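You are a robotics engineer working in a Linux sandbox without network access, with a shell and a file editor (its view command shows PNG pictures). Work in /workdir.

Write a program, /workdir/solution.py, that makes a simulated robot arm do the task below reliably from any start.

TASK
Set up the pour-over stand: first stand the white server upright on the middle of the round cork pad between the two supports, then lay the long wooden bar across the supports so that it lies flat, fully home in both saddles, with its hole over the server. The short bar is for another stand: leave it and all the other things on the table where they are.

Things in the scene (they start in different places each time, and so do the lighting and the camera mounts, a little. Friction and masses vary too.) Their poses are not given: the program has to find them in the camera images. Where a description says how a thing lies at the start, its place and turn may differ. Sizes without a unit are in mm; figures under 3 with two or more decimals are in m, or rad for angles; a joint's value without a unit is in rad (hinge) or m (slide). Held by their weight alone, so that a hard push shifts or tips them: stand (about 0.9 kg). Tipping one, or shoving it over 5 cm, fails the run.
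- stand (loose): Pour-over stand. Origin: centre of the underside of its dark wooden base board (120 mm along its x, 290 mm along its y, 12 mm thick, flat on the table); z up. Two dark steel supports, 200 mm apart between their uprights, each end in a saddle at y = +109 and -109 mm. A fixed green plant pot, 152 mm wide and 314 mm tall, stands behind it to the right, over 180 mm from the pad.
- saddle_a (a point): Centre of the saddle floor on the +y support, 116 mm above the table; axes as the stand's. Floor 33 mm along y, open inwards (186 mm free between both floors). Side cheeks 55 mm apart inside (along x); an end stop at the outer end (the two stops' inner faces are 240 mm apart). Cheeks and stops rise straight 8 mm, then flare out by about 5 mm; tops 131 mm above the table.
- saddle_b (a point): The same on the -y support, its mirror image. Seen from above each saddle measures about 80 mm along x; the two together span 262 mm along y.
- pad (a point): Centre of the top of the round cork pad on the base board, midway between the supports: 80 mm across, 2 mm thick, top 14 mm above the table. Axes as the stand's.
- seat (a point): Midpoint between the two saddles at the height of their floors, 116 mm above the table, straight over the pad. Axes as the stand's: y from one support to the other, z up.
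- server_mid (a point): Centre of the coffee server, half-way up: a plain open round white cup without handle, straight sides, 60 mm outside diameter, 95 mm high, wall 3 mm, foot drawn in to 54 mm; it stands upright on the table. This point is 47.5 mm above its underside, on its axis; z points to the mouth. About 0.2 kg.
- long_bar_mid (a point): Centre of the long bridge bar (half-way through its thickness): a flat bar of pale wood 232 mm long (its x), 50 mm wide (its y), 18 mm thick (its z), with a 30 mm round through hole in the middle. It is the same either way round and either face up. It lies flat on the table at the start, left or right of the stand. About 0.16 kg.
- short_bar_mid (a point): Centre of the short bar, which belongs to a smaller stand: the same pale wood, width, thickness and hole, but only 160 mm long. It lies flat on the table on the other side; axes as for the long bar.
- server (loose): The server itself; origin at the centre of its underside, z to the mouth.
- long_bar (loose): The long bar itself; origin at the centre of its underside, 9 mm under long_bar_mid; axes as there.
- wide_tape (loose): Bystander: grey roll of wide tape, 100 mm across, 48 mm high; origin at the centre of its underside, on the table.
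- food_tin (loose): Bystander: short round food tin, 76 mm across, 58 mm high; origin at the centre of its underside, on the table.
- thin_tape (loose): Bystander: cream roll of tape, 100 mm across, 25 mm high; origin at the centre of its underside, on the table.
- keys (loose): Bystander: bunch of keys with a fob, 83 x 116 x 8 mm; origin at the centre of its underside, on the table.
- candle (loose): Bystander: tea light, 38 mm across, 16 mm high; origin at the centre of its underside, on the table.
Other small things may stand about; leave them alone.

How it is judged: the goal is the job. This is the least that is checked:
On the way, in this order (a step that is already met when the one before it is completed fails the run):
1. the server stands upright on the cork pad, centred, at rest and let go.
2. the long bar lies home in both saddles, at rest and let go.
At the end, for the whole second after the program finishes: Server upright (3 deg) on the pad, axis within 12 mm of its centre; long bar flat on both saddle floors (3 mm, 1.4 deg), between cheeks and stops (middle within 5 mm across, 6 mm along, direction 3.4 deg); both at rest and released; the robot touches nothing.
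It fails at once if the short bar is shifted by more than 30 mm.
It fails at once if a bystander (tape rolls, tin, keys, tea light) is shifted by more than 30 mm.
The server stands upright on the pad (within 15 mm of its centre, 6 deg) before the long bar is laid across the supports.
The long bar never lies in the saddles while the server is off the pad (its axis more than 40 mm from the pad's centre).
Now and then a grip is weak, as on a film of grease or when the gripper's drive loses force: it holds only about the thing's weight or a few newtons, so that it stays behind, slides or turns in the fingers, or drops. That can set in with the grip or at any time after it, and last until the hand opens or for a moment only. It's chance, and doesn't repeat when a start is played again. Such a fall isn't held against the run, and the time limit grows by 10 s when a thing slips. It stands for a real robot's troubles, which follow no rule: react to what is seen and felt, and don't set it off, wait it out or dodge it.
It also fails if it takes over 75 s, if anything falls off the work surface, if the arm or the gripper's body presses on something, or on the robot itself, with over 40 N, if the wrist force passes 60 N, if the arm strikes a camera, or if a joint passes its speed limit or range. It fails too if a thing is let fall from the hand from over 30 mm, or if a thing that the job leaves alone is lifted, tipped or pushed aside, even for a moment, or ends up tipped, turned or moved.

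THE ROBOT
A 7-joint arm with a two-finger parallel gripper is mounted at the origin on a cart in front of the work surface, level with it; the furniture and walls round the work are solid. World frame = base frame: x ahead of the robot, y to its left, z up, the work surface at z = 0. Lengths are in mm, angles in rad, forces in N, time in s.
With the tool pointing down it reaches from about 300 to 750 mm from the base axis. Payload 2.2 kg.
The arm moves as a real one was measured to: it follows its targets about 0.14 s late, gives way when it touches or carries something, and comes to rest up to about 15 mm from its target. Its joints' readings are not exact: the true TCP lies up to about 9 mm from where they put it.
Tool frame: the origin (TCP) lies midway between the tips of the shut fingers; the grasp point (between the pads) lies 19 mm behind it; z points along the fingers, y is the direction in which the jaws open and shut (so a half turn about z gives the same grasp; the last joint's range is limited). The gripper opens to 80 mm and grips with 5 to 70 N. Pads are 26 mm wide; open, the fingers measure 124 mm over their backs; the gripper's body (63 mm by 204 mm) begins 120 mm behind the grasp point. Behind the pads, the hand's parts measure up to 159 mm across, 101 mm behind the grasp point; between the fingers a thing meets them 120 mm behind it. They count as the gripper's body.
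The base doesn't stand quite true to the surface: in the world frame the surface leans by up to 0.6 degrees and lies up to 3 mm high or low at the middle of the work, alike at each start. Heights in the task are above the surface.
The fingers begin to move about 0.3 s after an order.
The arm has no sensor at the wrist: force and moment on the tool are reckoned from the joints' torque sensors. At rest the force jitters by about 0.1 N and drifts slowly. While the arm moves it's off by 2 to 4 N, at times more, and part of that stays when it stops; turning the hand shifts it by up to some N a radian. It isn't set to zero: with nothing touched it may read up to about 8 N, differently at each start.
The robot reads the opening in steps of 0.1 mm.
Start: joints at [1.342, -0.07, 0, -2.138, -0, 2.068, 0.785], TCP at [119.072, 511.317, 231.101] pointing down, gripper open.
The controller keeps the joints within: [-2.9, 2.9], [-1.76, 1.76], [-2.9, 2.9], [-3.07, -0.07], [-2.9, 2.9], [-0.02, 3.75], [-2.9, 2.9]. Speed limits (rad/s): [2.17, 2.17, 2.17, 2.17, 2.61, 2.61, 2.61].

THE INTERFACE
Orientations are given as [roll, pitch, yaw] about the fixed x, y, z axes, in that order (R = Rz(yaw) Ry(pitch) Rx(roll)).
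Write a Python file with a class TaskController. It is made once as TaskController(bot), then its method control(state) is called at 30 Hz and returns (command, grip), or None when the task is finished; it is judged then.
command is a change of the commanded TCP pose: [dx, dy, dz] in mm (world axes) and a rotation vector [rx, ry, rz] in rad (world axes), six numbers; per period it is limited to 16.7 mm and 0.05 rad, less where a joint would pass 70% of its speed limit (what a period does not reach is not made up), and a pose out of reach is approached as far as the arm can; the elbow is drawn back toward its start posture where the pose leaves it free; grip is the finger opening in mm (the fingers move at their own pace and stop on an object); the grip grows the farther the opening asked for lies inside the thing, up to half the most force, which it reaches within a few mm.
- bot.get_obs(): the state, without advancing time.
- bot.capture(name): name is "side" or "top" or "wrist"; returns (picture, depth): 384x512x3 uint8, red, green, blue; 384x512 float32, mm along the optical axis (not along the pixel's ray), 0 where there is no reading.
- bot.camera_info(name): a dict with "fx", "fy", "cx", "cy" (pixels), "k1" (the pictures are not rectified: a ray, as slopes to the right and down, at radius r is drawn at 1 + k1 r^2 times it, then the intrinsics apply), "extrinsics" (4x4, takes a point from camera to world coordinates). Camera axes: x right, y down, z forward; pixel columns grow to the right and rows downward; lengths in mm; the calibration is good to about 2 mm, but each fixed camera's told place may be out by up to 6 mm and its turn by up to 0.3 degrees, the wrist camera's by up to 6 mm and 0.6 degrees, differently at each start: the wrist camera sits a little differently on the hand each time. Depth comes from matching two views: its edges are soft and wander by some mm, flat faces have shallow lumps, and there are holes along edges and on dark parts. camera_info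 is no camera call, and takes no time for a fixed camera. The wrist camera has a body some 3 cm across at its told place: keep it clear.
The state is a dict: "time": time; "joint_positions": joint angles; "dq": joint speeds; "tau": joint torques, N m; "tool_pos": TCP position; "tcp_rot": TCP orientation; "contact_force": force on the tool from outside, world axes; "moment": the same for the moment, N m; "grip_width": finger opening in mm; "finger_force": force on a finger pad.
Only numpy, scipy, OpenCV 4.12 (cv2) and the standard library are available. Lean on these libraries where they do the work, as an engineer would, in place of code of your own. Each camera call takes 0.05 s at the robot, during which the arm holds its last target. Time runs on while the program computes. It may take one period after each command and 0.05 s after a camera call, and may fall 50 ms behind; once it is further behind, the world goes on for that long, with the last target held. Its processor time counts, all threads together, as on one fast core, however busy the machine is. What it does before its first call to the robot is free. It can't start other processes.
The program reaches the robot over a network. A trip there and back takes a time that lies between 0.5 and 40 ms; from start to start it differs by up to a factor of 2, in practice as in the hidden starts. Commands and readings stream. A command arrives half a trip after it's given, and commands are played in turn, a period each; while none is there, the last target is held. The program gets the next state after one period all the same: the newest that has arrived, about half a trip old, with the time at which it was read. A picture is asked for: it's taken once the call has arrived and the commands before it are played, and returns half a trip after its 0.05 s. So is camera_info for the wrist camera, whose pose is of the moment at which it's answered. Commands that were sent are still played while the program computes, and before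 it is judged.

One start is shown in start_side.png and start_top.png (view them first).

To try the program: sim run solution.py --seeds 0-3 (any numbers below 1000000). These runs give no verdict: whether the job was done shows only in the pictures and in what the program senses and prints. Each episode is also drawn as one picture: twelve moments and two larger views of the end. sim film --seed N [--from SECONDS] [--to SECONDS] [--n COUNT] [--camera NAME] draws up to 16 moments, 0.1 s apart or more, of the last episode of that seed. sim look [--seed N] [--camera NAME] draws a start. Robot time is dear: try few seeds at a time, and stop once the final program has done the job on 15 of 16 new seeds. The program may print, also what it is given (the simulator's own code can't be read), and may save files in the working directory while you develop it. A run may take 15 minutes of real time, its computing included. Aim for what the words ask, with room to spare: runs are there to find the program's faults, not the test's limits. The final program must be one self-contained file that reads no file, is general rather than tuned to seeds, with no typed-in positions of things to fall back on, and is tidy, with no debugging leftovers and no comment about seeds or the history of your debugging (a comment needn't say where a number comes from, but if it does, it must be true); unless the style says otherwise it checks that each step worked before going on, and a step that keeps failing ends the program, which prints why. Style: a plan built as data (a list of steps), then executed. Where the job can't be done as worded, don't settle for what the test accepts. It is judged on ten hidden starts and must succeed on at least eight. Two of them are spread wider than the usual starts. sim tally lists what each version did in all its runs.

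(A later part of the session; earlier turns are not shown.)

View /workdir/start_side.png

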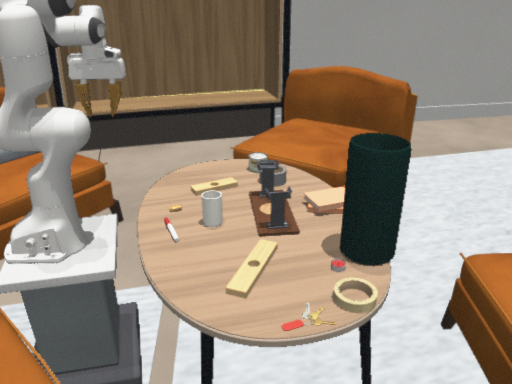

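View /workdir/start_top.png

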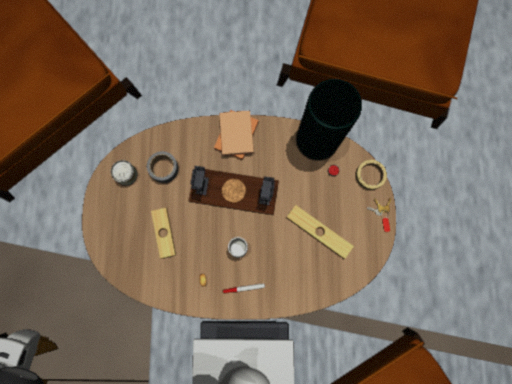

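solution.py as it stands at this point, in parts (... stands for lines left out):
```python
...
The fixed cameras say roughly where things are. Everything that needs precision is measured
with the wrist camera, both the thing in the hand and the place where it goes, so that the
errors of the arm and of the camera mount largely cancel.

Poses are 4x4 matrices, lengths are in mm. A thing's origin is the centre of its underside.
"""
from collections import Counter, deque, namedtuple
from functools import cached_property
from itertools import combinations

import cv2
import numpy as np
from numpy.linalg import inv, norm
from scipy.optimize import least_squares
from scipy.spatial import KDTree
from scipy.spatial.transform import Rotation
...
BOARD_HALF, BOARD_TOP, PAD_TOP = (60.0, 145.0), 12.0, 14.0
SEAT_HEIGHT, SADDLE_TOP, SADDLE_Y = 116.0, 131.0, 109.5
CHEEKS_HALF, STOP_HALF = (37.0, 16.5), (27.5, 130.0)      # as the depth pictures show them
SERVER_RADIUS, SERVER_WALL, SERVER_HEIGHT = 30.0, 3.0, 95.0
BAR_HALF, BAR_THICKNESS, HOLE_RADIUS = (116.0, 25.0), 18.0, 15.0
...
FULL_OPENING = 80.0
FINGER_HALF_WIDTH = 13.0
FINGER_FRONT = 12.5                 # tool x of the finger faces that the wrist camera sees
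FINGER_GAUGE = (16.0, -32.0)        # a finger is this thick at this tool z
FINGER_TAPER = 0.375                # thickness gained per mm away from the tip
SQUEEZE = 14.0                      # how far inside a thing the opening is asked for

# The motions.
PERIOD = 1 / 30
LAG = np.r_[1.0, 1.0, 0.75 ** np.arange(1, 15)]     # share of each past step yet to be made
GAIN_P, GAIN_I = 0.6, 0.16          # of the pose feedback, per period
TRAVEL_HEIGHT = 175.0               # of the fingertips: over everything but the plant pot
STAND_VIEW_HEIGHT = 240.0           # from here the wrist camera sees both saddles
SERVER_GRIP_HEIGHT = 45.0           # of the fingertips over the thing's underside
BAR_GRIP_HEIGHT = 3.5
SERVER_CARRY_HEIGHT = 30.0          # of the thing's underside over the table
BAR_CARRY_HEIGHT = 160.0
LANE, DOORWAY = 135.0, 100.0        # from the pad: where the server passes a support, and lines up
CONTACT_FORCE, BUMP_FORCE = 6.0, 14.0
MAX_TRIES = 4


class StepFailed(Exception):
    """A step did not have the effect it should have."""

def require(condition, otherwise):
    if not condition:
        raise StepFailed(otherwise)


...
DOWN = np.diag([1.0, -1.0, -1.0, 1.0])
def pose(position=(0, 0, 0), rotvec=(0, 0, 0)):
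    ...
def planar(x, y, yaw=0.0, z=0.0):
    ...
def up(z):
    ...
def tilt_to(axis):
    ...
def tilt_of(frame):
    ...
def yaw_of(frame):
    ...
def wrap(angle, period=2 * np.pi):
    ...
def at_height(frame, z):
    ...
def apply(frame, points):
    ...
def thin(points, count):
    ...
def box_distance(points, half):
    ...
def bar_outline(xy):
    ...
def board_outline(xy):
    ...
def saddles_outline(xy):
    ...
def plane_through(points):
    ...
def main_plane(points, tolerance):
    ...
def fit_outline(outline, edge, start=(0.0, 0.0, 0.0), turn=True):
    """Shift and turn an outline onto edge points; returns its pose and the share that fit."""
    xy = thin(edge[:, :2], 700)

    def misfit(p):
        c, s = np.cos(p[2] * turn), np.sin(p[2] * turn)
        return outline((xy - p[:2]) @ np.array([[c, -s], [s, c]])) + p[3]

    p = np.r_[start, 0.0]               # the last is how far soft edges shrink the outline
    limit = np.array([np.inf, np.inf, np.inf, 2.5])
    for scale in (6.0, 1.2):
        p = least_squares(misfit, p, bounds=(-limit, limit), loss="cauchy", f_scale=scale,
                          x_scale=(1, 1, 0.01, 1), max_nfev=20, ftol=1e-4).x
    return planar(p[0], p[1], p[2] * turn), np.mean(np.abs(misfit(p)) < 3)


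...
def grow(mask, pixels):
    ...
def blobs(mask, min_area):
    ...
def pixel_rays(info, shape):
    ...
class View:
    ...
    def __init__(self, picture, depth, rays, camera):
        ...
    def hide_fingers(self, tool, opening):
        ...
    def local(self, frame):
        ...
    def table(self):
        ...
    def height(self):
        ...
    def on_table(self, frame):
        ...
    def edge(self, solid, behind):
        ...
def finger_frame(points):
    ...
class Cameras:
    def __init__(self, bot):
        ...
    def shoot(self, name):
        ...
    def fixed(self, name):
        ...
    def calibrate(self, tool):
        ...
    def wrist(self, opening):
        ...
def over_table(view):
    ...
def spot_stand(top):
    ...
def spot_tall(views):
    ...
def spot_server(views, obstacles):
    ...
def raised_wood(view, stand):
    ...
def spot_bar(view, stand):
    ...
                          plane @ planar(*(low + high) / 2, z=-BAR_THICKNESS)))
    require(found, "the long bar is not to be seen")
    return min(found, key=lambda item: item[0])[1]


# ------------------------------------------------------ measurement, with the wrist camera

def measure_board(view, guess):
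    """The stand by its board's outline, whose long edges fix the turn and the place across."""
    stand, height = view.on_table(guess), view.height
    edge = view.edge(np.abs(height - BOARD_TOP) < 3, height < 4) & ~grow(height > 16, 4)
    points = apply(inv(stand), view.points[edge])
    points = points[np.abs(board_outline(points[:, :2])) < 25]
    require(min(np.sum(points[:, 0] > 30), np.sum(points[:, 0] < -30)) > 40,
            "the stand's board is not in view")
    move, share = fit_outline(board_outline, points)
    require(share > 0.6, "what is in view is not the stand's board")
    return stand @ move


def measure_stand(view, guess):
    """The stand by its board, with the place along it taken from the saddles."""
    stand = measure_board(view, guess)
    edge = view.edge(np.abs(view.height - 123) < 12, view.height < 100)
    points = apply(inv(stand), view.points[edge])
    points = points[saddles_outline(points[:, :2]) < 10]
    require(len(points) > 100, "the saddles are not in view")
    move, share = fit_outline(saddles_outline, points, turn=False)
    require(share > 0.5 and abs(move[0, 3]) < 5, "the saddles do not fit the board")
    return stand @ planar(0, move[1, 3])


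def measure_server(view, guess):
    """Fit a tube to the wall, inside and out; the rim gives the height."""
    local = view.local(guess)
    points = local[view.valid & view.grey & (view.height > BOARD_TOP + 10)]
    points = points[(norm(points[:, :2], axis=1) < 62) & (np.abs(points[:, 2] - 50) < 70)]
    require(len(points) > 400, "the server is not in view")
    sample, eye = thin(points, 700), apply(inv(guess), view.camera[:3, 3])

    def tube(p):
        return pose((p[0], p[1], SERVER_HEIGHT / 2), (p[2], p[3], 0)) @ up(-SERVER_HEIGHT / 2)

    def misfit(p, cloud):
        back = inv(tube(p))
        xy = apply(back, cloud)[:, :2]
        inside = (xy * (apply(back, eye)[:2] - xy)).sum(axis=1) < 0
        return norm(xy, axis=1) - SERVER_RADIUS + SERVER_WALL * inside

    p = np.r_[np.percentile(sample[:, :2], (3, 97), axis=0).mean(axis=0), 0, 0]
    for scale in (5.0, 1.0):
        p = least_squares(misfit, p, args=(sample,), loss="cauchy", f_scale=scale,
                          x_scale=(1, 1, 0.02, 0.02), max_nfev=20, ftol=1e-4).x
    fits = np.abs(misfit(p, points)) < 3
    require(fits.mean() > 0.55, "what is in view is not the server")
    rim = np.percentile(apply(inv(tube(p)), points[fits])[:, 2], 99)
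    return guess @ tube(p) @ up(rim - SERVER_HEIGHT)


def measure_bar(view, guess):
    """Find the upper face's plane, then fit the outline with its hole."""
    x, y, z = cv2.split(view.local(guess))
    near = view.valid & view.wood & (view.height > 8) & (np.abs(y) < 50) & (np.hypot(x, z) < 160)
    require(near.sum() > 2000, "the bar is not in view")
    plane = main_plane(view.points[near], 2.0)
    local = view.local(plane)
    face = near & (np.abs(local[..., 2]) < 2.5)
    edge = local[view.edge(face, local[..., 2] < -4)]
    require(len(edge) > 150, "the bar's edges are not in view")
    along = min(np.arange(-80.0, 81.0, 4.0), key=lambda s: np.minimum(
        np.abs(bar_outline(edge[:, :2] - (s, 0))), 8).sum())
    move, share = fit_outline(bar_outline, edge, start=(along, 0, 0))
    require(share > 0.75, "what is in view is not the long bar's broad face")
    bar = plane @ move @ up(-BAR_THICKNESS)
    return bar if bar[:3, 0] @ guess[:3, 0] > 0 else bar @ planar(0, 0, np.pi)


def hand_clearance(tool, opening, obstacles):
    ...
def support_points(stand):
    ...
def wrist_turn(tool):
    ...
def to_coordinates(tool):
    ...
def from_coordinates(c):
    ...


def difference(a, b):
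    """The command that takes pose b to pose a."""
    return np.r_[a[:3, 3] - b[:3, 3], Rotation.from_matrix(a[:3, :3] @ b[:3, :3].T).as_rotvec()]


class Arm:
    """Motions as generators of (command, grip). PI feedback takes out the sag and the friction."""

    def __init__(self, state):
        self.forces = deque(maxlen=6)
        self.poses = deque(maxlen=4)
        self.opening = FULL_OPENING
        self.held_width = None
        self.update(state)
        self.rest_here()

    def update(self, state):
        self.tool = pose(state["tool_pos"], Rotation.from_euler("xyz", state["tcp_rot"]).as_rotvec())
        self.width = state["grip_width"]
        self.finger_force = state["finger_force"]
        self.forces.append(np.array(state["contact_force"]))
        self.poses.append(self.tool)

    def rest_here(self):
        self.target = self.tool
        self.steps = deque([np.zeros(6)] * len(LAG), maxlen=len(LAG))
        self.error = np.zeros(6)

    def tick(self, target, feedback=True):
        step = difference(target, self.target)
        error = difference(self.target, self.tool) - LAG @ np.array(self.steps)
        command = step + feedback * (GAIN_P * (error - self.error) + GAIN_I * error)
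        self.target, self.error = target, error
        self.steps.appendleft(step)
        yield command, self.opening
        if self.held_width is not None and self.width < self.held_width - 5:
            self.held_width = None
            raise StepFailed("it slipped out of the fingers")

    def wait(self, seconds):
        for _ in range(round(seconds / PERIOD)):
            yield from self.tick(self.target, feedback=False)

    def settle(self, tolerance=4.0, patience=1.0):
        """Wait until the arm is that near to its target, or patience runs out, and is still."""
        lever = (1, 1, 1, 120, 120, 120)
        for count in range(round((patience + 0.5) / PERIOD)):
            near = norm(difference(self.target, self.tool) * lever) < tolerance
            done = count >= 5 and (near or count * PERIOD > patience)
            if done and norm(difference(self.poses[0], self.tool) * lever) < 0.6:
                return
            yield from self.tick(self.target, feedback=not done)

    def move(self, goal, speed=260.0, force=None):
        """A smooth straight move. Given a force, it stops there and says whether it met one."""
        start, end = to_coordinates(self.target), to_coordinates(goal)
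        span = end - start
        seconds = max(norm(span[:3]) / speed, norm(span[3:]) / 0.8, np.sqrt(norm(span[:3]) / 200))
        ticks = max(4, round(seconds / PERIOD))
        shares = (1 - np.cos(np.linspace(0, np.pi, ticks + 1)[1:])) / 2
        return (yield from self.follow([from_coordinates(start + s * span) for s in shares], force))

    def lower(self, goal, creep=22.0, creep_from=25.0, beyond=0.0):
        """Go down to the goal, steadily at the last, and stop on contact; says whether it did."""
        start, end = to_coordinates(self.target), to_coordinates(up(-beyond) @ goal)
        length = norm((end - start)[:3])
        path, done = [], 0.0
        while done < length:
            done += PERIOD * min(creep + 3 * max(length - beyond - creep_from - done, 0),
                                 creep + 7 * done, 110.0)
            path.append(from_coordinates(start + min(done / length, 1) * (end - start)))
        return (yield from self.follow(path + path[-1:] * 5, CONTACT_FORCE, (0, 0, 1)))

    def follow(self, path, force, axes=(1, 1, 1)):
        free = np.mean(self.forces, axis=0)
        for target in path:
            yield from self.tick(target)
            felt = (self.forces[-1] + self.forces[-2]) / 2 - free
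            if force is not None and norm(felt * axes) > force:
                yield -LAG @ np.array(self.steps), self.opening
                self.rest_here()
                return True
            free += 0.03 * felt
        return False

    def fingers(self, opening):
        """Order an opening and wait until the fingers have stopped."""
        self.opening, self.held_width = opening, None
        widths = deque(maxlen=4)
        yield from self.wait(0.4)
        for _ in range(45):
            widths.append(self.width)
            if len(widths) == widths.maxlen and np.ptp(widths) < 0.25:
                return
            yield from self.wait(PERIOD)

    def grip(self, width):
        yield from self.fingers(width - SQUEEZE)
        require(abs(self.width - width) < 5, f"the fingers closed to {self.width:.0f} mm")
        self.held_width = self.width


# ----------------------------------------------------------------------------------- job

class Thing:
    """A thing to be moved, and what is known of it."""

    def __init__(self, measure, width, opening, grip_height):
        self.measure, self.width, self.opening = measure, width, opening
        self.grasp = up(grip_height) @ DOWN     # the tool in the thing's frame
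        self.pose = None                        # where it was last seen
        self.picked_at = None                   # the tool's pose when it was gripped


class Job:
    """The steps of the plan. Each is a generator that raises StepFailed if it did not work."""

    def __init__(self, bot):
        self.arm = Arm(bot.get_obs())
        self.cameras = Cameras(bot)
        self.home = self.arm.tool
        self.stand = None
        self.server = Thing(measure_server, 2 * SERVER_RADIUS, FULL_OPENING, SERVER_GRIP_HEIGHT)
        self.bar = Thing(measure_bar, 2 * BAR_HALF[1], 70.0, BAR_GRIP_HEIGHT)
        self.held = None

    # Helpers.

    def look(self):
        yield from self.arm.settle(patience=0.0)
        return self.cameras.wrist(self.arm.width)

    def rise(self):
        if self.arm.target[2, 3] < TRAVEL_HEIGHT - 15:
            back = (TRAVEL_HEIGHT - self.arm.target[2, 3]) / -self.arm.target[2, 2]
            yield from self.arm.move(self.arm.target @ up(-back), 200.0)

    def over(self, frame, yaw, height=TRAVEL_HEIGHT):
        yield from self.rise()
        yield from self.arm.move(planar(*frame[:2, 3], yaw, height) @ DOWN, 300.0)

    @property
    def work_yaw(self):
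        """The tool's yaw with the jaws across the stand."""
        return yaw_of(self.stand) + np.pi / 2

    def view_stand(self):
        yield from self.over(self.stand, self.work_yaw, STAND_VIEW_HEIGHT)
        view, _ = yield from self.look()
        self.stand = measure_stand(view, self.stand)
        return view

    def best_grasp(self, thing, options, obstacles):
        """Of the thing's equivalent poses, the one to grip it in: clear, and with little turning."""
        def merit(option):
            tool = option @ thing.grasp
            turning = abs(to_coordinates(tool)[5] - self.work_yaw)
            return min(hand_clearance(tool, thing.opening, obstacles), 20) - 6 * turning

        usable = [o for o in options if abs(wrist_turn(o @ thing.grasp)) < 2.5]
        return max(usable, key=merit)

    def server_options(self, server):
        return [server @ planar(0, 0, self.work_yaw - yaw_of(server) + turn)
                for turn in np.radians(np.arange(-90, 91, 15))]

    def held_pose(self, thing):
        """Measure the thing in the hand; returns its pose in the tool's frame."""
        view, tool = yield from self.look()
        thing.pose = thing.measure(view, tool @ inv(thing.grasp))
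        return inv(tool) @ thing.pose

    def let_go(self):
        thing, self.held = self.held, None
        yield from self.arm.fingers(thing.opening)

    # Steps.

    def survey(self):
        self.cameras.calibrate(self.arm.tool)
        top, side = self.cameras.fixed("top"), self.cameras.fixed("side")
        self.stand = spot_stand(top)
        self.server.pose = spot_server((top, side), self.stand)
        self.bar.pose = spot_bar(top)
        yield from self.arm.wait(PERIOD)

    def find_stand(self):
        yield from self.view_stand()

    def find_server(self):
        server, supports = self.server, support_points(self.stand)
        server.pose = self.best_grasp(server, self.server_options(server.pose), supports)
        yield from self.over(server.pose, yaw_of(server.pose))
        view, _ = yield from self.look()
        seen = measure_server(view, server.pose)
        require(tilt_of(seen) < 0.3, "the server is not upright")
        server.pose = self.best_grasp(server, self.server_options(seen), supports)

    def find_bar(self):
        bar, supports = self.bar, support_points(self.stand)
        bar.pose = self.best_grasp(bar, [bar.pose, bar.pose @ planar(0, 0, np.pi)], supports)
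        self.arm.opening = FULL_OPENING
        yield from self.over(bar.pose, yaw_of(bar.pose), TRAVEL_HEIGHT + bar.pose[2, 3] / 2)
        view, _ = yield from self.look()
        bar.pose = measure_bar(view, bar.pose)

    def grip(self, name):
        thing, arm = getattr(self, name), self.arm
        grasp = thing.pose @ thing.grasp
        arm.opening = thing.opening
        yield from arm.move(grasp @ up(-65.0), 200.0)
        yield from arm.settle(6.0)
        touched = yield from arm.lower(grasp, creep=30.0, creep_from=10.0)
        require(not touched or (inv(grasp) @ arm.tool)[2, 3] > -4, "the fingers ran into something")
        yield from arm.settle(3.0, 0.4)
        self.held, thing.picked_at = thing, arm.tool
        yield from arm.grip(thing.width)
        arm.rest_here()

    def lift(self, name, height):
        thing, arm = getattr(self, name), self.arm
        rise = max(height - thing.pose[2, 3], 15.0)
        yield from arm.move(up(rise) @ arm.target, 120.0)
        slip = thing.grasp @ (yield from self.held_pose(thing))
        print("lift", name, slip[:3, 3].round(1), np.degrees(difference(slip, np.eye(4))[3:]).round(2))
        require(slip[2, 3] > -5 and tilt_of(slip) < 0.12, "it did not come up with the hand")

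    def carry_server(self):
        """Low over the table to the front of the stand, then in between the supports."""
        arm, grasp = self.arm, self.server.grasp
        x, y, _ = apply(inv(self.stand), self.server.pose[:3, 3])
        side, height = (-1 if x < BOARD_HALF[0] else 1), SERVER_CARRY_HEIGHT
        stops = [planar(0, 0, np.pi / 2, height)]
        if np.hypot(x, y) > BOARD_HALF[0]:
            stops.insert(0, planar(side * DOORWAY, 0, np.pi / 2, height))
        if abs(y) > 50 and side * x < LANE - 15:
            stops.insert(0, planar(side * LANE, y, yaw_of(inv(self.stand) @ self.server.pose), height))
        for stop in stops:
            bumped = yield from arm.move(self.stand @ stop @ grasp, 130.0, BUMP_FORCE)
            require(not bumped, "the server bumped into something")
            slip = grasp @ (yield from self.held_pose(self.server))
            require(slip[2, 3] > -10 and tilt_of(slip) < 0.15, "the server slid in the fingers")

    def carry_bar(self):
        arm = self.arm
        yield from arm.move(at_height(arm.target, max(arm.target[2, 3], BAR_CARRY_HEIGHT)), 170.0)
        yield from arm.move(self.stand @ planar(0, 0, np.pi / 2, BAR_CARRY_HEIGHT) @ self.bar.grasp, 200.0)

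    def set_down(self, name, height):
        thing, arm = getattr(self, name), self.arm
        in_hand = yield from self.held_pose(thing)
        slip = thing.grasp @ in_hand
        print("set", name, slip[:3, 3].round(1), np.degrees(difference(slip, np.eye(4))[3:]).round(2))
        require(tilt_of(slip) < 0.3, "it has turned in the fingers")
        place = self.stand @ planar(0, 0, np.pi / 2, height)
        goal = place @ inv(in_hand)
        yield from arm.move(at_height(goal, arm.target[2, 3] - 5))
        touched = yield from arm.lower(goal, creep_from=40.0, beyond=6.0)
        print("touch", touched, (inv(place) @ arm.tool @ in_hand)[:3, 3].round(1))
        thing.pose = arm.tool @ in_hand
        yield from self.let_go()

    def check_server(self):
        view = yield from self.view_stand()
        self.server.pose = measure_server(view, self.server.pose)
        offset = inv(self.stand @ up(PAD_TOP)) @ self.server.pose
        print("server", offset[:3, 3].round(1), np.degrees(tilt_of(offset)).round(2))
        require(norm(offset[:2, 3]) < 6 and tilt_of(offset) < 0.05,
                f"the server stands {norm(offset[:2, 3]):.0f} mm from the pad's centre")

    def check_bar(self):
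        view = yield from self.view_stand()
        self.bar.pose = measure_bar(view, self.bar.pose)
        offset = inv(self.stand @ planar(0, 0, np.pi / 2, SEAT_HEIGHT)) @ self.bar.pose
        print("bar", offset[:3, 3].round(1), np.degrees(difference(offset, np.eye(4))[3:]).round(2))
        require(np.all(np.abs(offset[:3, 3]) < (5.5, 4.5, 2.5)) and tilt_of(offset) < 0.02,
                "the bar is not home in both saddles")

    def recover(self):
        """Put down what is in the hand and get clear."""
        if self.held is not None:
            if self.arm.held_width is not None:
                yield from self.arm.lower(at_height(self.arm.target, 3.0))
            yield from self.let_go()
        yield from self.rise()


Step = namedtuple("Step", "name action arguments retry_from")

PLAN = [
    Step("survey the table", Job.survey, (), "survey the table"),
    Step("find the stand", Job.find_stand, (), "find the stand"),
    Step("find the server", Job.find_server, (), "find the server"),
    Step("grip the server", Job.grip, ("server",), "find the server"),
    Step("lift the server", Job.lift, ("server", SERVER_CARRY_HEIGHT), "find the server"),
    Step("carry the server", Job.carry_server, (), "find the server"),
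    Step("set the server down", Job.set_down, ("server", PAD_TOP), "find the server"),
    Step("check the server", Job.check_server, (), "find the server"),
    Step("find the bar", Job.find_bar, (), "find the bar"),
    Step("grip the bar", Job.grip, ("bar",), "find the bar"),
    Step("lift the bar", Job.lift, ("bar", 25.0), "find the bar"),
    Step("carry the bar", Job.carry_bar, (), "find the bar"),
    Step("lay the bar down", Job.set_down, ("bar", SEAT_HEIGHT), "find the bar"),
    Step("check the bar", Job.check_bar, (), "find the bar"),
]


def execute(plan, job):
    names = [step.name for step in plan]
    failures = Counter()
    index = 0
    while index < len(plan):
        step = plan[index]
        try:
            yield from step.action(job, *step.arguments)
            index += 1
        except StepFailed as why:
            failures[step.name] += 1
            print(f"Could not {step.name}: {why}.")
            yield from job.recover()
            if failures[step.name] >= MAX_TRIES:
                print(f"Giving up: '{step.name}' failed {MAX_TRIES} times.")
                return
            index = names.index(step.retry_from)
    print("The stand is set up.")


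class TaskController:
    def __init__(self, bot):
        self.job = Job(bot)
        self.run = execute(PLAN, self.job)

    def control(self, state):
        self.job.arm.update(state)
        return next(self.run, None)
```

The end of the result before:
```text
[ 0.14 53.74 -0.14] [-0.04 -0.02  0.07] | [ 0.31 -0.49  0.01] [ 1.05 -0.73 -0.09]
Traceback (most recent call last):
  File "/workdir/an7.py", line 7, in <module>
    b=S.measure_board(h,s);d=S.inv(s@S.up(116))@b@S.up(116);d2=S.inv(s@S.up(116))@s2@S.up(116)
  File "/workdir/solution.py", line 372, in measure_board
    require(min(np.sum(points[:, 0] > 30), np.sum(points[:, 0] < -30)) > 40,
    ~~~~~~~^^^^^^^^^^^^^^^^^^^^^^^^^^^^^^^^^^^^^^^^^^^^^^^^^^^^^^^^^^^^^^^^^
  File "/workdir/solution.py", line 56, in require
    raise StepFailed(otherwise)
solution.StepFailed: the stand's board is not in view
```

```bash
cd /workdir; python3 - <<'E'
s=open('solution.py').read()
a=s.index('def measure_board');b=s.index('def measure_server')
s=s[:a]+'''def measure_stand(view, guess):
    """The board's long edges give the turn and the place across, the saddles the place along."""
    stand, height = view.on_table(guess), view.height
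    edge = view.edge(np.abs(height - BOARD_TOP) < 3, height < 4) & ~grow(height > 16, 4)
    points = apply(inv(stand), view.points[edge])
    points = points[np.abs(board_outline(points[:, :2])) < 25]
    require(len(points) > 150, "the stand's board is not in view")
    move, share = fit_outline(board_outline, points)
    require(share > 0.6, "what is in view is not the stand's board")
    stand = stand @ move
    points = apply(inv(stand), view.points[view.edge(np.abs(height - 123) < 12, height < 100)])
    points = points[saddles_outline(points[:, :2]) < 15]
    require(len(points) > 100, "the saddles are not in view")
    move, share = fit_outline(saddles_outline, points, turn=False)
    require(share > 0.5 and abs(move[0, 3]) < 4, "the saddles do not fit the board")
    return stand @ planar(0, move[1, 3])


'''+s[b:]
s=s.replace('''    p = np.r_[start, 0.0]               # the last is how far soft edges shrink the outline
''','''    def residuals(p):
        return np.r_[misfit(p), 0.3 * (p[:2] - start[:2])]      # no drift where no edge shows

    p = np.r_[start, 0.0]               # the last is how far soft edges shrink the outline
''').replace("p = least_squares(misfit, p, bounds","p = least_squares(residuals, p, bounds")
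s=s.replace('''def measure_bar(view, guess):''','''def measure_bar(view, guess, stand):''').replace("near = view.valid & view.wood & (view.height > 8) & (np.abs(y) < 50) & (np.hypot(x, z) < 160)","near = raised_wood(view, stand) & (np.abs(y) < 50) & (np.hypot(x, z) < 160)")
s=s.replace('''def measure_server(view, guess):''','''def measure_server(view, guess, stand):''').replace('''    local = view.local(guess)
    points = local[view.valid & view.grey & (view.height > BOARD_TOP + 10)]
    points = points[(norm(points[:, :2], axis=1) < 62) & (np.abs(points[:, 2] - 50) < 70)]
''','''    points = view.points[view.valid & view.grey & (view.height > BOARD_TOP + 10)]
    points = apply(inv(guess), points[saddles_outline(apply(inv(stand), points)[:, :2]) > 6])
    points = points[(norm(points[:, :2], axis=1) < 70) & (np.abs(points[:, 2] - 50) < 70)]
''')

a=s.index('class Arm:')
s=s[:a]+'''class Arm:
    """Motions as generators of (command, grip). PI feedback takes out the sag and the friction."""

    def __init__(self, state):
        self.forces = deque(maxlen=6)
        self.poses = deque(maxlen=4)
        self.opening = FULL_OPENING
        self.held_width = None          # the fingers' width on the thing they hold
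        self.weak_ticks = 0             # for how long their force has been low
        self.update(state)
        self.rest_here()

    def update(self, state):
        turn = Rotation.from_euler("xyz", state["tcp_rot"])
        self.tool = pose(state["tool_pos"], turn.as_rotvec())
        self.width = state["grip_width"]
        self.weak_ticks = self.weak_ticks + 1 if state["finger_force"] < WEAK_GRIP else 0
        self.forces.append(np.array(state["contact_force"]))
        self.poses.append(self.tool)

    @property
    def grip_is_weak(self):
        return self.weak_ticks > 6

    def rest_here(self):
        self.target = self.tool
        self.steps = deque([np.zeros(6)] * len(LAG), maxlen=len(LAG))
        self.error = np.zeros(6)
        self.commanded = np.zeros(3)    # the sum of the moves ordered since

    @property
    def outstanding(self):
        """The motion that has been ordered and that the arm, running late, has yet to make."""
        return LAG @ np.array(self.steps)

    def tick(self, target, feedback=True):
        step = difference(target, self.target)
        error = difference(self.target, self.tool) - self.outstanding
        command = step + feedback * (GAIN_P * (error - self.error) + GAIN_I * error)
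        self.target, self.error = target, error
        self.steps.appendleft(step)
        self.commanded += command[:3]
        yield command, self.opening
        if self.held_width is not None and self.width < self.held_width - 5:
            self.held_width = None
            raise Dropped("it slipped out of the fingers")

    def wait(self, seconds):
        for _ in range(round(seconds / PERIOD)):
            yield from self.tick(self.target, feedback=False)

    def settle(self):
        """Wait until the arm is still."""
        yield from self.wait(0.15)
        for _ in range(20):
            if norm(difference(self.poses[0], self.tool) * (1, 1, 1, 120, 120, 120)) < 0.6:
                return
            yield from self.wait(PERIOD)

    def move(self, goal, speed=260.0, watch_grip=False):
        """A smooth straight move; with a thing in the hand it fails on a bump."""
        start, end = to_coordinates(self.target), to_coordinates(goal)
        span = end - start
        seconds = max(norm(span[:3]) / speed, norm(span[3:]) / 0.75, np.sqrt(norm(span[:3]) / 200))
        ticks = max(4, round(seconds / PERIOD))
        shares = (1 - np.cos(np.linspace(0, np.pi, ticks + 1)[1:])) / 2
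        free = np.mean(self.forces, axis=0)
        for share in np.r_[shares, [1.0] * 3]:
            yield from self.tick(from_coordinates(start + share * span))
            felt = (self.forces[-1] + self.forces[-2]) / 2 - free
            free += 0.05 * felt
            require(self.held_width is None or norm(felt) < BUMP_FORCE, "it bumped into something")
            require(not (watch_grip and self.grip_is_weak), "the grip has gone weak")

    def lower(self, goal, creep_from, beyond=0.0):
        """Go to the goal, creeping at the last, and stop on contact; says whether there was any."""
        start, end = to_coordinates(self.target), to_coordinates(up(-beyond) @ goal)
        length, done, shares = norm((end - start)[:3]), 0.0, []
        while done < length:
            early = max(length - beyond - creep_from - done, 0)
            done += PERIOD * min(CREEP_SPEED + 3 * early, CREEP_SPEED + 7 * done, 110.0)
            shares.append(min(done / length, 1))
        free, leads, touched = np.mean(self.forces, axis=0)[2], deque(maxlen=12), False
        for share in shares + [1.0] * 3:
            yield from self.tick(from_coordinates(start + share * (end - start)))
            leads.append(self.commanded[2] - self.outstanding[2] - self.tool[2, 3])
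            felt = (self.forces[-1][2] + self.forces[-2][2]) / 2 - free
            free += 0.015 * felt
            touched = felt > CONTACT_FORCE
            if touched:
                break
        if touched or beyond:
            # Take back what was ordered into the contact, or the arm springs on when it lets go.
            pressed = np.clip(leads[0] - leads[-1], 0, 8)
            yield (0, 0, pressed, 0, 0, 0) - self.outstanding, self.opening
            self.rest_here()
        return touched

    def fingers(self, opening):
        """Order an opening and wait until the fingers have stopped."""
        self.opening, self.held_width = opening, None
        widths = deque(maxlen=4)
        yield from self.wait(0.4)
        for _ in range(45):
            widths.append(self.width)
            if len(widths) == widths.maxlen and np.ptp(widths) < 0.25:
                return
            yield from self.wait(PERIOD)

    def grip(self, width):
        yield from self.fingers(width - SQUEEZE)
        require(-8 < self.width - width < 4, f"the fingers closed to {self.width:.0f} mm")
        self.held_width = self.width
        self.rest_here()


# ----------------------------------------------------------------------------------- job

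class Thing:
    """A thing to be moved, and what is known of it."""

    def __init__(self, measure, width, opening, grip_height, rest_height):
        self.measure, self.width, self.opening = measure, width, opening
        self.usual_grasp = up(grip_height) @ DOWN
        self.grasp = self.usual_grasp   # the tool in the thing's frame
        self.rest_height = rest_height  # of its place on the stand
        self.pose = None                # where it was last seen
        self.picked_from = None         # where it lay when it was last gripped


class Job:
    """The steps of the plan. Each is a generator that raises StepFailed if it did not work."""

    def __init__(self, bot):
        self.arm = Arm(bot.get_obs())
        self.cameras = Cameras(bot)
        self.home = self.arm.tool
        self.stand = None
        self.tall_things = None
        self.server = Thing(measure_server, 2 * SERVER_RADIUS, FULL_OPENING, SERVER_GRIP_HEIGHT, PAD_TOP)
        self.bar = Thing(measure_bar, 2 * BAR_HALF[1], 70.0, BAR_GRIP_HEIGHT, SEAT_HEIGHT)
        self.bar_start = None
        self.held = None

    # Places.

    def at_stand(self, x, y, z):
        """A thing's pose in the stand's coordinates, turned so that the jaws lie across the stand."""
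        return self.stand @ planar(x, y, np.pi / 2, z)

    def in_stand(self, frame):
        return apply(inv(self.stand), frame[:3, 3])

    def misplacement(self, thing):
        """The thing's shift from its place on the stand, and its tilt."""
        offset = inv(self.at_stand(0, 0, thing.rest_height)) @ thing.pose
        return offset[:3, 3], tilt_of(offset)

    @property
    def work_yaw(self):
        return yaw_of(self.at_stand(0, 0, 0))

    @property
    def obstacles(self):
        return np.vstack([support_points(self.stand), self.tall_things])

    # Helpers.

    def look(self):
        yield from self.arm.settle()
        return self.cameras.wrist(self.arm.width)

    def rise(self):
        """Back out along the fingers."""
        target = self.arm.target
        if target[2, 3] < TRAVEL_HEIGHT - 15:
            yield from self.arm.move(target @ up((TRAVEL_HEIGHT - target[2, 3]) / target[2, 2]), 200.0)

    def look_from(self, frame, yaw, height=TRAVEL_HEIGHT):
        goal = planar(*frame[:2, 3], yaw, height) @ DOWN
        if norm((goal - self.arm.target)[:2, 3]) > 12 or tilt_of(self.arm.target @ DOWN) > 0.05:
            yield from self.rise()
        self.arm.opening = FULL_OPENING
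        yield from self.arm.move(goal, 300.0)
        view, _ = yield from self.look()
        return view

    def look_at_stand(self):
        view = yield from self.look_from(self.stand, self.work_yaw, STAND_VIEW_HEIGHT)
        self.stand = measure_stand(view, self.stand)
        return view

    def look_at_held(self):
        """Measure the thing in the hand; returns the view and the thing's pose in the tool frame."""
        view, tool = yield from self.look()
        self.held.pose = self.held.measure(view, tool @ inv(self.held.grasp), self.stand)
        return view, inv(tool) @ self.held.pose

    def require_held(self, slide, tilt):
        view, in_hand = yield from self.look_at_held()
        slip = self.held.grasp @ in_hand
        require(slip[2, 3] > -slide and tilt_of(slip) < tilt, "it has slipped in the fingers")
        return view

    def choose_grasp(self, thing, turns, shifts, obstacles):
        """Choose a grasp that is clear, central and needs little turning of the wrist."""
        def merit(option):
            turned, grasp = option
            clearance = hand_clearance(turned @ grasp, thing.opening, obstacles)
            turning = abs(to_coordinates(turned @ grasp)[5] - self.work_yaw)
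            return 2 * min(clearance, 6) + min(clearance, 20) - 6 * turning - 0.3 * abs(grasp[0, 3])

        options = [(thing.pose @ planar(0, 0, turn), planar(shift, 0) @ thing.usual_grasp)
                   for turn in turns for shift in shifts]
        options = [(p, g) for p, g in options if abs(wrist_turn(p @ g)) < WRIST_RANGE]
        thing.pose, thing.grasp = max(options, key=merit)

    def choose_server_grasp(self):
        turns = self.work_yaw - yaw_of(self.server.pose) + np.radians(np.arange(-90, 91, 15))
        self.choose_grasp(self.server, turns, [0], self.obstacles)

    def require_server_on_pad(self, view, guess, tolerance):
        self.server.pose = measure_server(view, guess, self.stand)
        shift, tilt = self.misplacement(self.server)
        print("server", shift.round(1), np.degrees(tilt).round(2))
        require(norm(shift[:2]) < tolerance and tilt < 0.07,
                f"the server is {norm(shift[:2]):.0f} mm off the pad's centre "
                f"and leans by {np.degrees(tilt):.0f} degrees")

    def let_go(self):
        thing, self.held = self.held, None
        yield from self.arm.fingers(thing.opening)

    # Steps.

    def survey(self):
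        self.cameras.calibrate(self.arm.tool)
        top, side = self.cameras.fixed("top"), self.cameras.fixed("side")
        self.stand = spot_stand(top)
        self.tall_things = spot_tall((top, side))
        self.server.pose = spot_server((top, side), self.obstacles)
        self.bar.pose = spot_bar(top, self.stand)
        yield from self.arm.wait(PERIOD)

    def find_stand(self):
        yield from self.look_at_stand()

    def search(self, name):
        """Get out of the fixed cameras' way and search the whole table."""
        yield from self.arm.move(self.home, 300.0)
        top = self.cameras.fixed("top")
        if name == "bar":
            self.bar.pose = spot_bar(top, self.stand)
        else:
            self.server.pose = spot_server((top, self.cameras.fixed("side")), self.obstacles)

    def find_server(self):
        server = self.server
        server.pose = planar(*server.pose[:2, 3], 0, self.stand[2, 3])
        self.choose_server_grasp()
        view = yield from self.look_from(server.pose, yaw_of(server.pose))
        for _ in range(2):
            server.pose = measure_server(view, server.pose, self.stand)
        require(tilt_of(server.pose) < 0.45, "it is not upright")
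        self.choose_server_grasp()

    def find_bar(self):
        bar = self.bar
        for _ in range(2):
            self.choose_grasp(bar, (0, np.pi), [0], self.obstacles)
            before, height = bar.pose, TRAVEL_HEIGHT + 0.6 * max(bar.pose[2, 3], 0)
            view = yield from self.look_from(bar.pose, yaw_of(bar.pose), height)
            with suppress(StepFailed):
                bar.pose = spot_bar(view, self.stand)
            bar.pose = measure_bar(view, bar.pose, self.stand)
            if norm((bar.pose - before)[:2, 3]) < 50:
                break
        require(tilt_of(bar.pose) < 0.8, "it stands too steeply to be gripped")
        if self.bar_start is None:
            self.bar_start = bar.pose
        around = thin(view.points[view.valid & (view.height > 6)], 4000)
        around = around[box_distance(apply(inv(bar.pose), around)[:, :2], BAR_HALF) > 7]
        self.choose_grasp(bar, (0, np.pi), range(-45, 46, 15), np.vstack([around, self.obstacles]))

    def grip(self, name):
        thing, arm = getattr(self, name), self.arm
        grasp = thing.pose @ thing.grasp
        arm.opening = thing.opening
        yield from arm.move(grasp @ up(-75.0), 200.0)
        if (yield from arm.lower(grasp, creep_from=16.0)):
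            require((inv(grasp) @ arm.tool)[2, 3] > -10, "the fingers ran into something")
            thing.grasp = inv(thing.pose) @ arm.tool
        self.held, thing.picked_from = thing, thing.pose
        yield from arm.grip(thing.width)

    def lift(self, name):
        thing = getattr(self, name)
        rise = max(LIFT_HEIGHT - self.in_stand(thing.pose)[2], 18.0)
        yield from self.arm.move(up(rise) @ self.arm.target, 120.0)
        yield from self.require_held(slide=4.0, tilt=0.15)
        require(not self.arm.grip_is_weak, "the grip is weak")

    def carry_server(self):
        """Low over the table to the stand's long side, then in between the supports."""
        x, y, _ = self.in_stand(self.server.pose)
        side = -1 if x < BOARD_HALF[0] else 1
        stops = []
        if abs(y) > 60 and side * x < LANE - 15:
            stops.append(self.stand @ planar(
                side * LANE, y, yaw_of(self.server.pose) - yaw_of(self.stand), LIFT_HEIGHT))
        if np.hypot(x, y) > BOARD_HALF[0]:
            stops.append(self.at_stand(side * DOORWAY, 0, LIFT_HEIGHT))
        for stop in stops:
            yield from self.arm.move(stop @ self.server.grasp, 130.0, watch_grip=True)
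            yield from self.require_held(slide=6.0, tilt=0.12)
        over_pad = self.at_stand(0, 0, LIFT_HEIGHT)
        yield from self.arm.move(over_pad @ self.server.grasp, 130.0, watch_grip=True)

    def carry_bar(self):
        """Up, then to the front of the stand, from where the server is in view."""
        arm, bar = self.arm, self.bar
        droop = BAR_HALF[0] * abs(bar.pose[2, 0])
        height = self.stand[2, 3] + BAR_CARRY_HEIGHT + droop
        yield from arm.move(at_height(arm.target, max(height, arm.target[2, 3])), 170.0)
        yield from arm.move(self.at_stand(-DOORWAY, -20, BAR_CARRY_HEIGHT) @ bar.usual_grasp, 200.0)

    def check_before_bridging(self):
        view = yield from self.require_held(slide=10.0, tilt=0.17)
        self.require_server_on_pad(view, self.at_stand(0, 0, PAD_TOP), 9.0)

    def bring_bar_over(self):
        yield from self.arm.move(self.at_stand(0, 0, BAR_CARRY_HEIGHT) @ self.bar.grasp, 200.0)

    def set_down(self, name, nudges):
        """Lower the thing to its place; if it catches on something, try again a little aside."""
        thing, arm = getattr(self, name), self.arm
        _, in_hand = yield from self.look_at_held()
        for x, y in nudges:
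            require(tilt_of(thing.grasp @ in_hand) < 0.3, "it has turned in the fingers")
            goal = self.at_stand(x, y, thing.rest_height) @ inv(in_hand)
            above = goal[2, 3] + 25 if (x, y) != nudges[0] else arm.target[2, 3] - 4
            yield from arm.move(at_height(goal, above))
            yield from arm.lower(goal, creep_from=35.0, beyond=6.0)
            _, in_hand = yield from self.look_at_held()
            shift, tilt = self.misplacement(thing)
            print("touch", name, shift.round(1), np.degrees(tilt).round(2), in_hand[:3, 3].round(1))
            if shift[2] < 3:
                break
        require(shift[2] < 10, "it does not go down to its place")
        yield from self.let_go()

    def check_server(self):
        view = yield from self.look_at_stand()
        self.require_server_on_pad(view, self.server.pose, 6.0)

    def find_stand_again(self):
        """A bar that fell may have shifted the stand; if it hides the stand, the old pose stays."""
        with suppress(StepFailed):
            yield from self.look_at_stand()

    def check_bar(self):
        view = yield from self.look_at_stand()
        self.bar.pose = measure_bar(view, self.bar.pose, self.stand)
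        shift, tilt = self.misplacement(self.bar)
        skew = wrap(yaw_of(self.bar.pose) - self.work_yaw, np.pi)
        print("bar", shift.round(1), np.degrees([tilt, skew]).round(2))
        require(np.all(np.abs(shift) < (5.5, 4.5, 2.0)) and tilt < 0.02 and abs(skew) < 0.04,
                "the bar is not home in both saddles")

    # After a failure.

    def safe_place(self, thing):
        """Where the thing in the hand can be put down."""
        here = self.arm.tool @ inv(thing.grasp)
        if norm((here - thing.picked_from)[:2, 3]) < 15:
            return thing.picked_from
        if thing is self.bar:
            return self.bar_start
        x, y, _ = self.in_stand(here)
        to_board = board_outline(np.array([x, y]))
        if to_board < 0:
            return self.at_stand(0, 0, PAD_TOP)
        if to_board < SERVER_RADIUS + 5 and abs(y) < 50:
            x = np.sign(x) * DOORWAY
        return self.stand @ planar(x, y, yaw_of(here) - yaw_of(self.stand))

    def put_down(self):
        thing, arm = self.held, self.arm
        place, in_hand = self.safe_place(thing), inv(thing.grasp)
        with suppress(StepFailed):
            _, in_hand = yield from self.look_at_held()
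        require(arm.held_width is not None, "it slipped out of the fingers")
        goal = place @ inv(in_hand)
        if norm((goal - arm.target)[:2, 3]) > 15:
            if thing is self.bar:
                yield from arm.move(at_height(arm.target, self.stand[2, 3] + BAR_CARRY_HEIGHT + 25))
            yield from arm.move(at_height(goal, max(arm.target[2, 3], goal[2, 3])), 170.0)
        yield from arm.lower(goal, creep_from=10.0, beyond=2.0)
        thing.pose = place

    def recover(self):
        """Put down what is in the hand, or note where it fell, and get clear."""
        thing = self.held
        for _ in range(MAX_TRIES):
            if self.arm.held_width is not None:
                with suppress(StepFailed):
                    yield from self.put_down()
                    break
        if thing is not None:
            if self.arm.held_width is None:
                thing.pose = self.arm.tool @ inv(thing.grasp)
            yield from self.let_go()
        yield from self.rise()


# ---------------------------------------------------------------------------------- plan

# After a failure the plan goes on from the step named in retry_from. A rescue step is
# reached in that way only.
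Step = namedtuple("Step", "name action arguments retry_from rescue", defaults=(False,))

BAR_NUDGES = [(0, 0), (2.5, 0), (-2.5, 0), (0, 3.5), (0, -3.5)]

PLAN = [
    Step("survey the table", Job.survey, (), "survey the table"),
    Step("find the stand", Job.find_stand, (), "find the stand"),

    Step("search for the server", Job.search, ("server",), "search for the server", rescue=True),
    Step("find the server", Job.find_server, (), "search for the server"),
    Step("grip the server", Job.grip, ("server",), "find the server"),
    Step("lift the server", Job.lift, ("server",), "find the server"),
    Step("carry the server", Job.carry_server, (), "find the server"),
    Step("set the server down", Job.set_down, ("server", [(0, 0)]), "find the server"),
    Step("check the server", Job.check_server, (), "find the server"),

    Step("find the stand again", Job.find_stand_again, (), "find the bar", rescue=True),
    Step("search for the bar", Job.search, ("bar",), "search for the bar", rescue=True),
    Step("find the bar", Job.find_bar, (), "search for the bar"),
    Step("grip the bar", Job.grip, ("bar",), "find the bar"),
    Step("lift the bar", Job.lift, ("bar",), "find the bar"),
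    Step("carry the bar", Job.carry_bar, (), "find the stand again"),
    Step("check before bridging", Job.check_before_bridging, (), "check the server"),
    Step("bring the bar over", Job.bring_bar_over, (), "check the bar"),
    Step("lay the bar down", Job.set_down, ("bar", BAR_NUDGES), "check the bar"),
    Step("check the bar", Job.check_bar, (), "find the bar"),
]


def execute(plan, job):
    names = [step.name for step in plan]
    failures = Counter()
    index = 0
    while index < len(plan):
        step = plan[index]
        try:
            yield from step.action(job, *step.arguments)
            index += 1
            while index < len(plan) and plan[index].rescue:
                index += 1
        except StepFailed as why:
            failures[step.name] += 1
            print(f"Step '{step.name}' failed: {why}.")
            yield from job.recover()
            if failures[step.name] >= MAX_TRIES:
                print(f"Giving up: '{step.name}' failed {MAX_TRIES} times.")
                return
            index = names.index(step.retry_from)
    print("The stand is set up.")


class TaskController:
    def __init__(self, bot):
        self.job = Job(bot)
        self.run = execute(PLAN, self.job)

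    def control(self, state):
        self.job.arm.update(state)
        return next(self.run, None)
'''
s=s.replace("raise Dropped(","raise StepFailed(")
s=s.replace("from functools","from contextlib import suppress\nfrom functools")
s=s.replace("SERVER_GRIP_HEIGHT = 45.0","SERVER_GRIP_HEIGHT = 38.0")
s=s.replace("SERVER_CARRY_HEIGHT = 30.0          # of the thing's underside over the table\nBAR_CARRY_HEIGHT = 160.0","LIFT_HEIGHT = 29.0                  # of the thing's underside over the table\nBAR_CARRY_HEIGHT = 160.0")
s=s.replace("CONTACT_FORCE, BUMP_FORCE = 6.0, 14.0","CREEP_SPEED = 22.0\nWRIST_RANGE = 2.5\nCONTACT_FORCE, BUMP_FORCE, WEAK_GRIP = 6.0, 14.0, 12.0")
open('solution.py','w').write(s)
E
cat solution.py devtail.py > dev.py; sim run dev.py --seeds 12-15
```

```text
seed 12: ran (33.72 s, 0.28 s of it while the program computed)
  peaks (forces smoothed over 0.04 s; joint_speed as a share of its limit): {'wrist_N': 6.45, 'joint_speed': 0.48}
  printed:
    14.7 touch server [-0.8  1.5  0.7] 0.18 [-2.1 -0.4 37.4]
    17.2 server [-1.5 -0.1 -0.8] 0.87
    26.0 server [ 0.2  1.5 -0.1] 0.33
    30.2 touch bar [ 0.1 -1.1  0.1] 0.06 [ 2.  -0.2  3.7]
    32.3 bar [-1.1 -1.6 -0. ] [ 0.09 -0.05]
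    32.3 The stand is set up.
    32.3 r/1799219890366916631.pkl
seed 13: ran (32.26 s, 0.17 s of it while the program computed)
  peaks (forces smoothed over 0.04 s; joint_speed as a share of its limit): {'wrist_N': 5.97, 'joint_speed': 0.61}
  printed:
    12.5 touch server [-0.2  0.8  1.3] 0.2 [ 0.3 -0.1 37.2]
    14.7 server [ 0.  -0.2 -1.2] 0.37
    24.6 server [1.7 1.2 0.5] 0.84
    28.7 touch bar [ 0.5 -0.8  0.4] 0.06 [-3.5 -0.1  3.7]
    30.8 bar [ 0.1 -1.4  0.2] [ 0.04 -0.26]
    30.8 The stand is set up.
    30.8 r/1799219890299074562.pkl
seed 14: ran (30.72 s, 0.24 s of it while the program computed)
  peaks (forces smoothed over 0.04 s; joint_speed as a share of its limit): {'wrist_N': 6.53, 'joint_speed': 0.54}
  printed:
    12.6 touch server [-1.4  1.2  2.2] 0.59 [ 0.1 -0.1 36.9]
    14.7 server [-1.4 -0.3 -0.5] 0.97
    23.5 server [-1.1  0.5  0.3] 0.21
    27.1 touch bar [-0.2 -1.2  1. ] 0.12 [ 1.2 -0.1  4.5]
    29.3 bar [-1.  -1.2  0.5] [ 0.1  -0.05]
    29.3 The stand is set up.
    29.3 r/1799219890301089984.pkl
seed 15: ran (32.16 s, 0.14 s of it while the program computed)
  peaks (forces smoothed over 0.04 s; joint_speed as a share of its limit): {'wrist_N': 5.37, 'joint_speed': 0.54}
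  printed:
    14.7 touch server [-1.5  0.8  0.4] 0.33 [ 2.6 -0.6 38. ]
    16.9 server [-3.4  0.5 -1.3] 1.09
    24.6 server [-2.   1.6 -0.7] 0.42
    28.6 touch bar [ 0.3 -0.5 -0.4] 0.11 [ 3.1 -0.3  5.2]
    30.7 bar [-2.2 -1.2 -0.3] [0.13 0.29]
    30.7 The stand is set up.
    30.7 r/1799219890300551573.pkl
seed 12 drawn, picture: /workdir/pics/film_40_12.png
seed 13 drawn, picture: /workdir/pics/film_40_13.png
seed 14 drawn, picture: /workdir/pics/film_40_14.png
seed 15 drawn, picture: /workdir/pics/film_40_15.png
4 run
```

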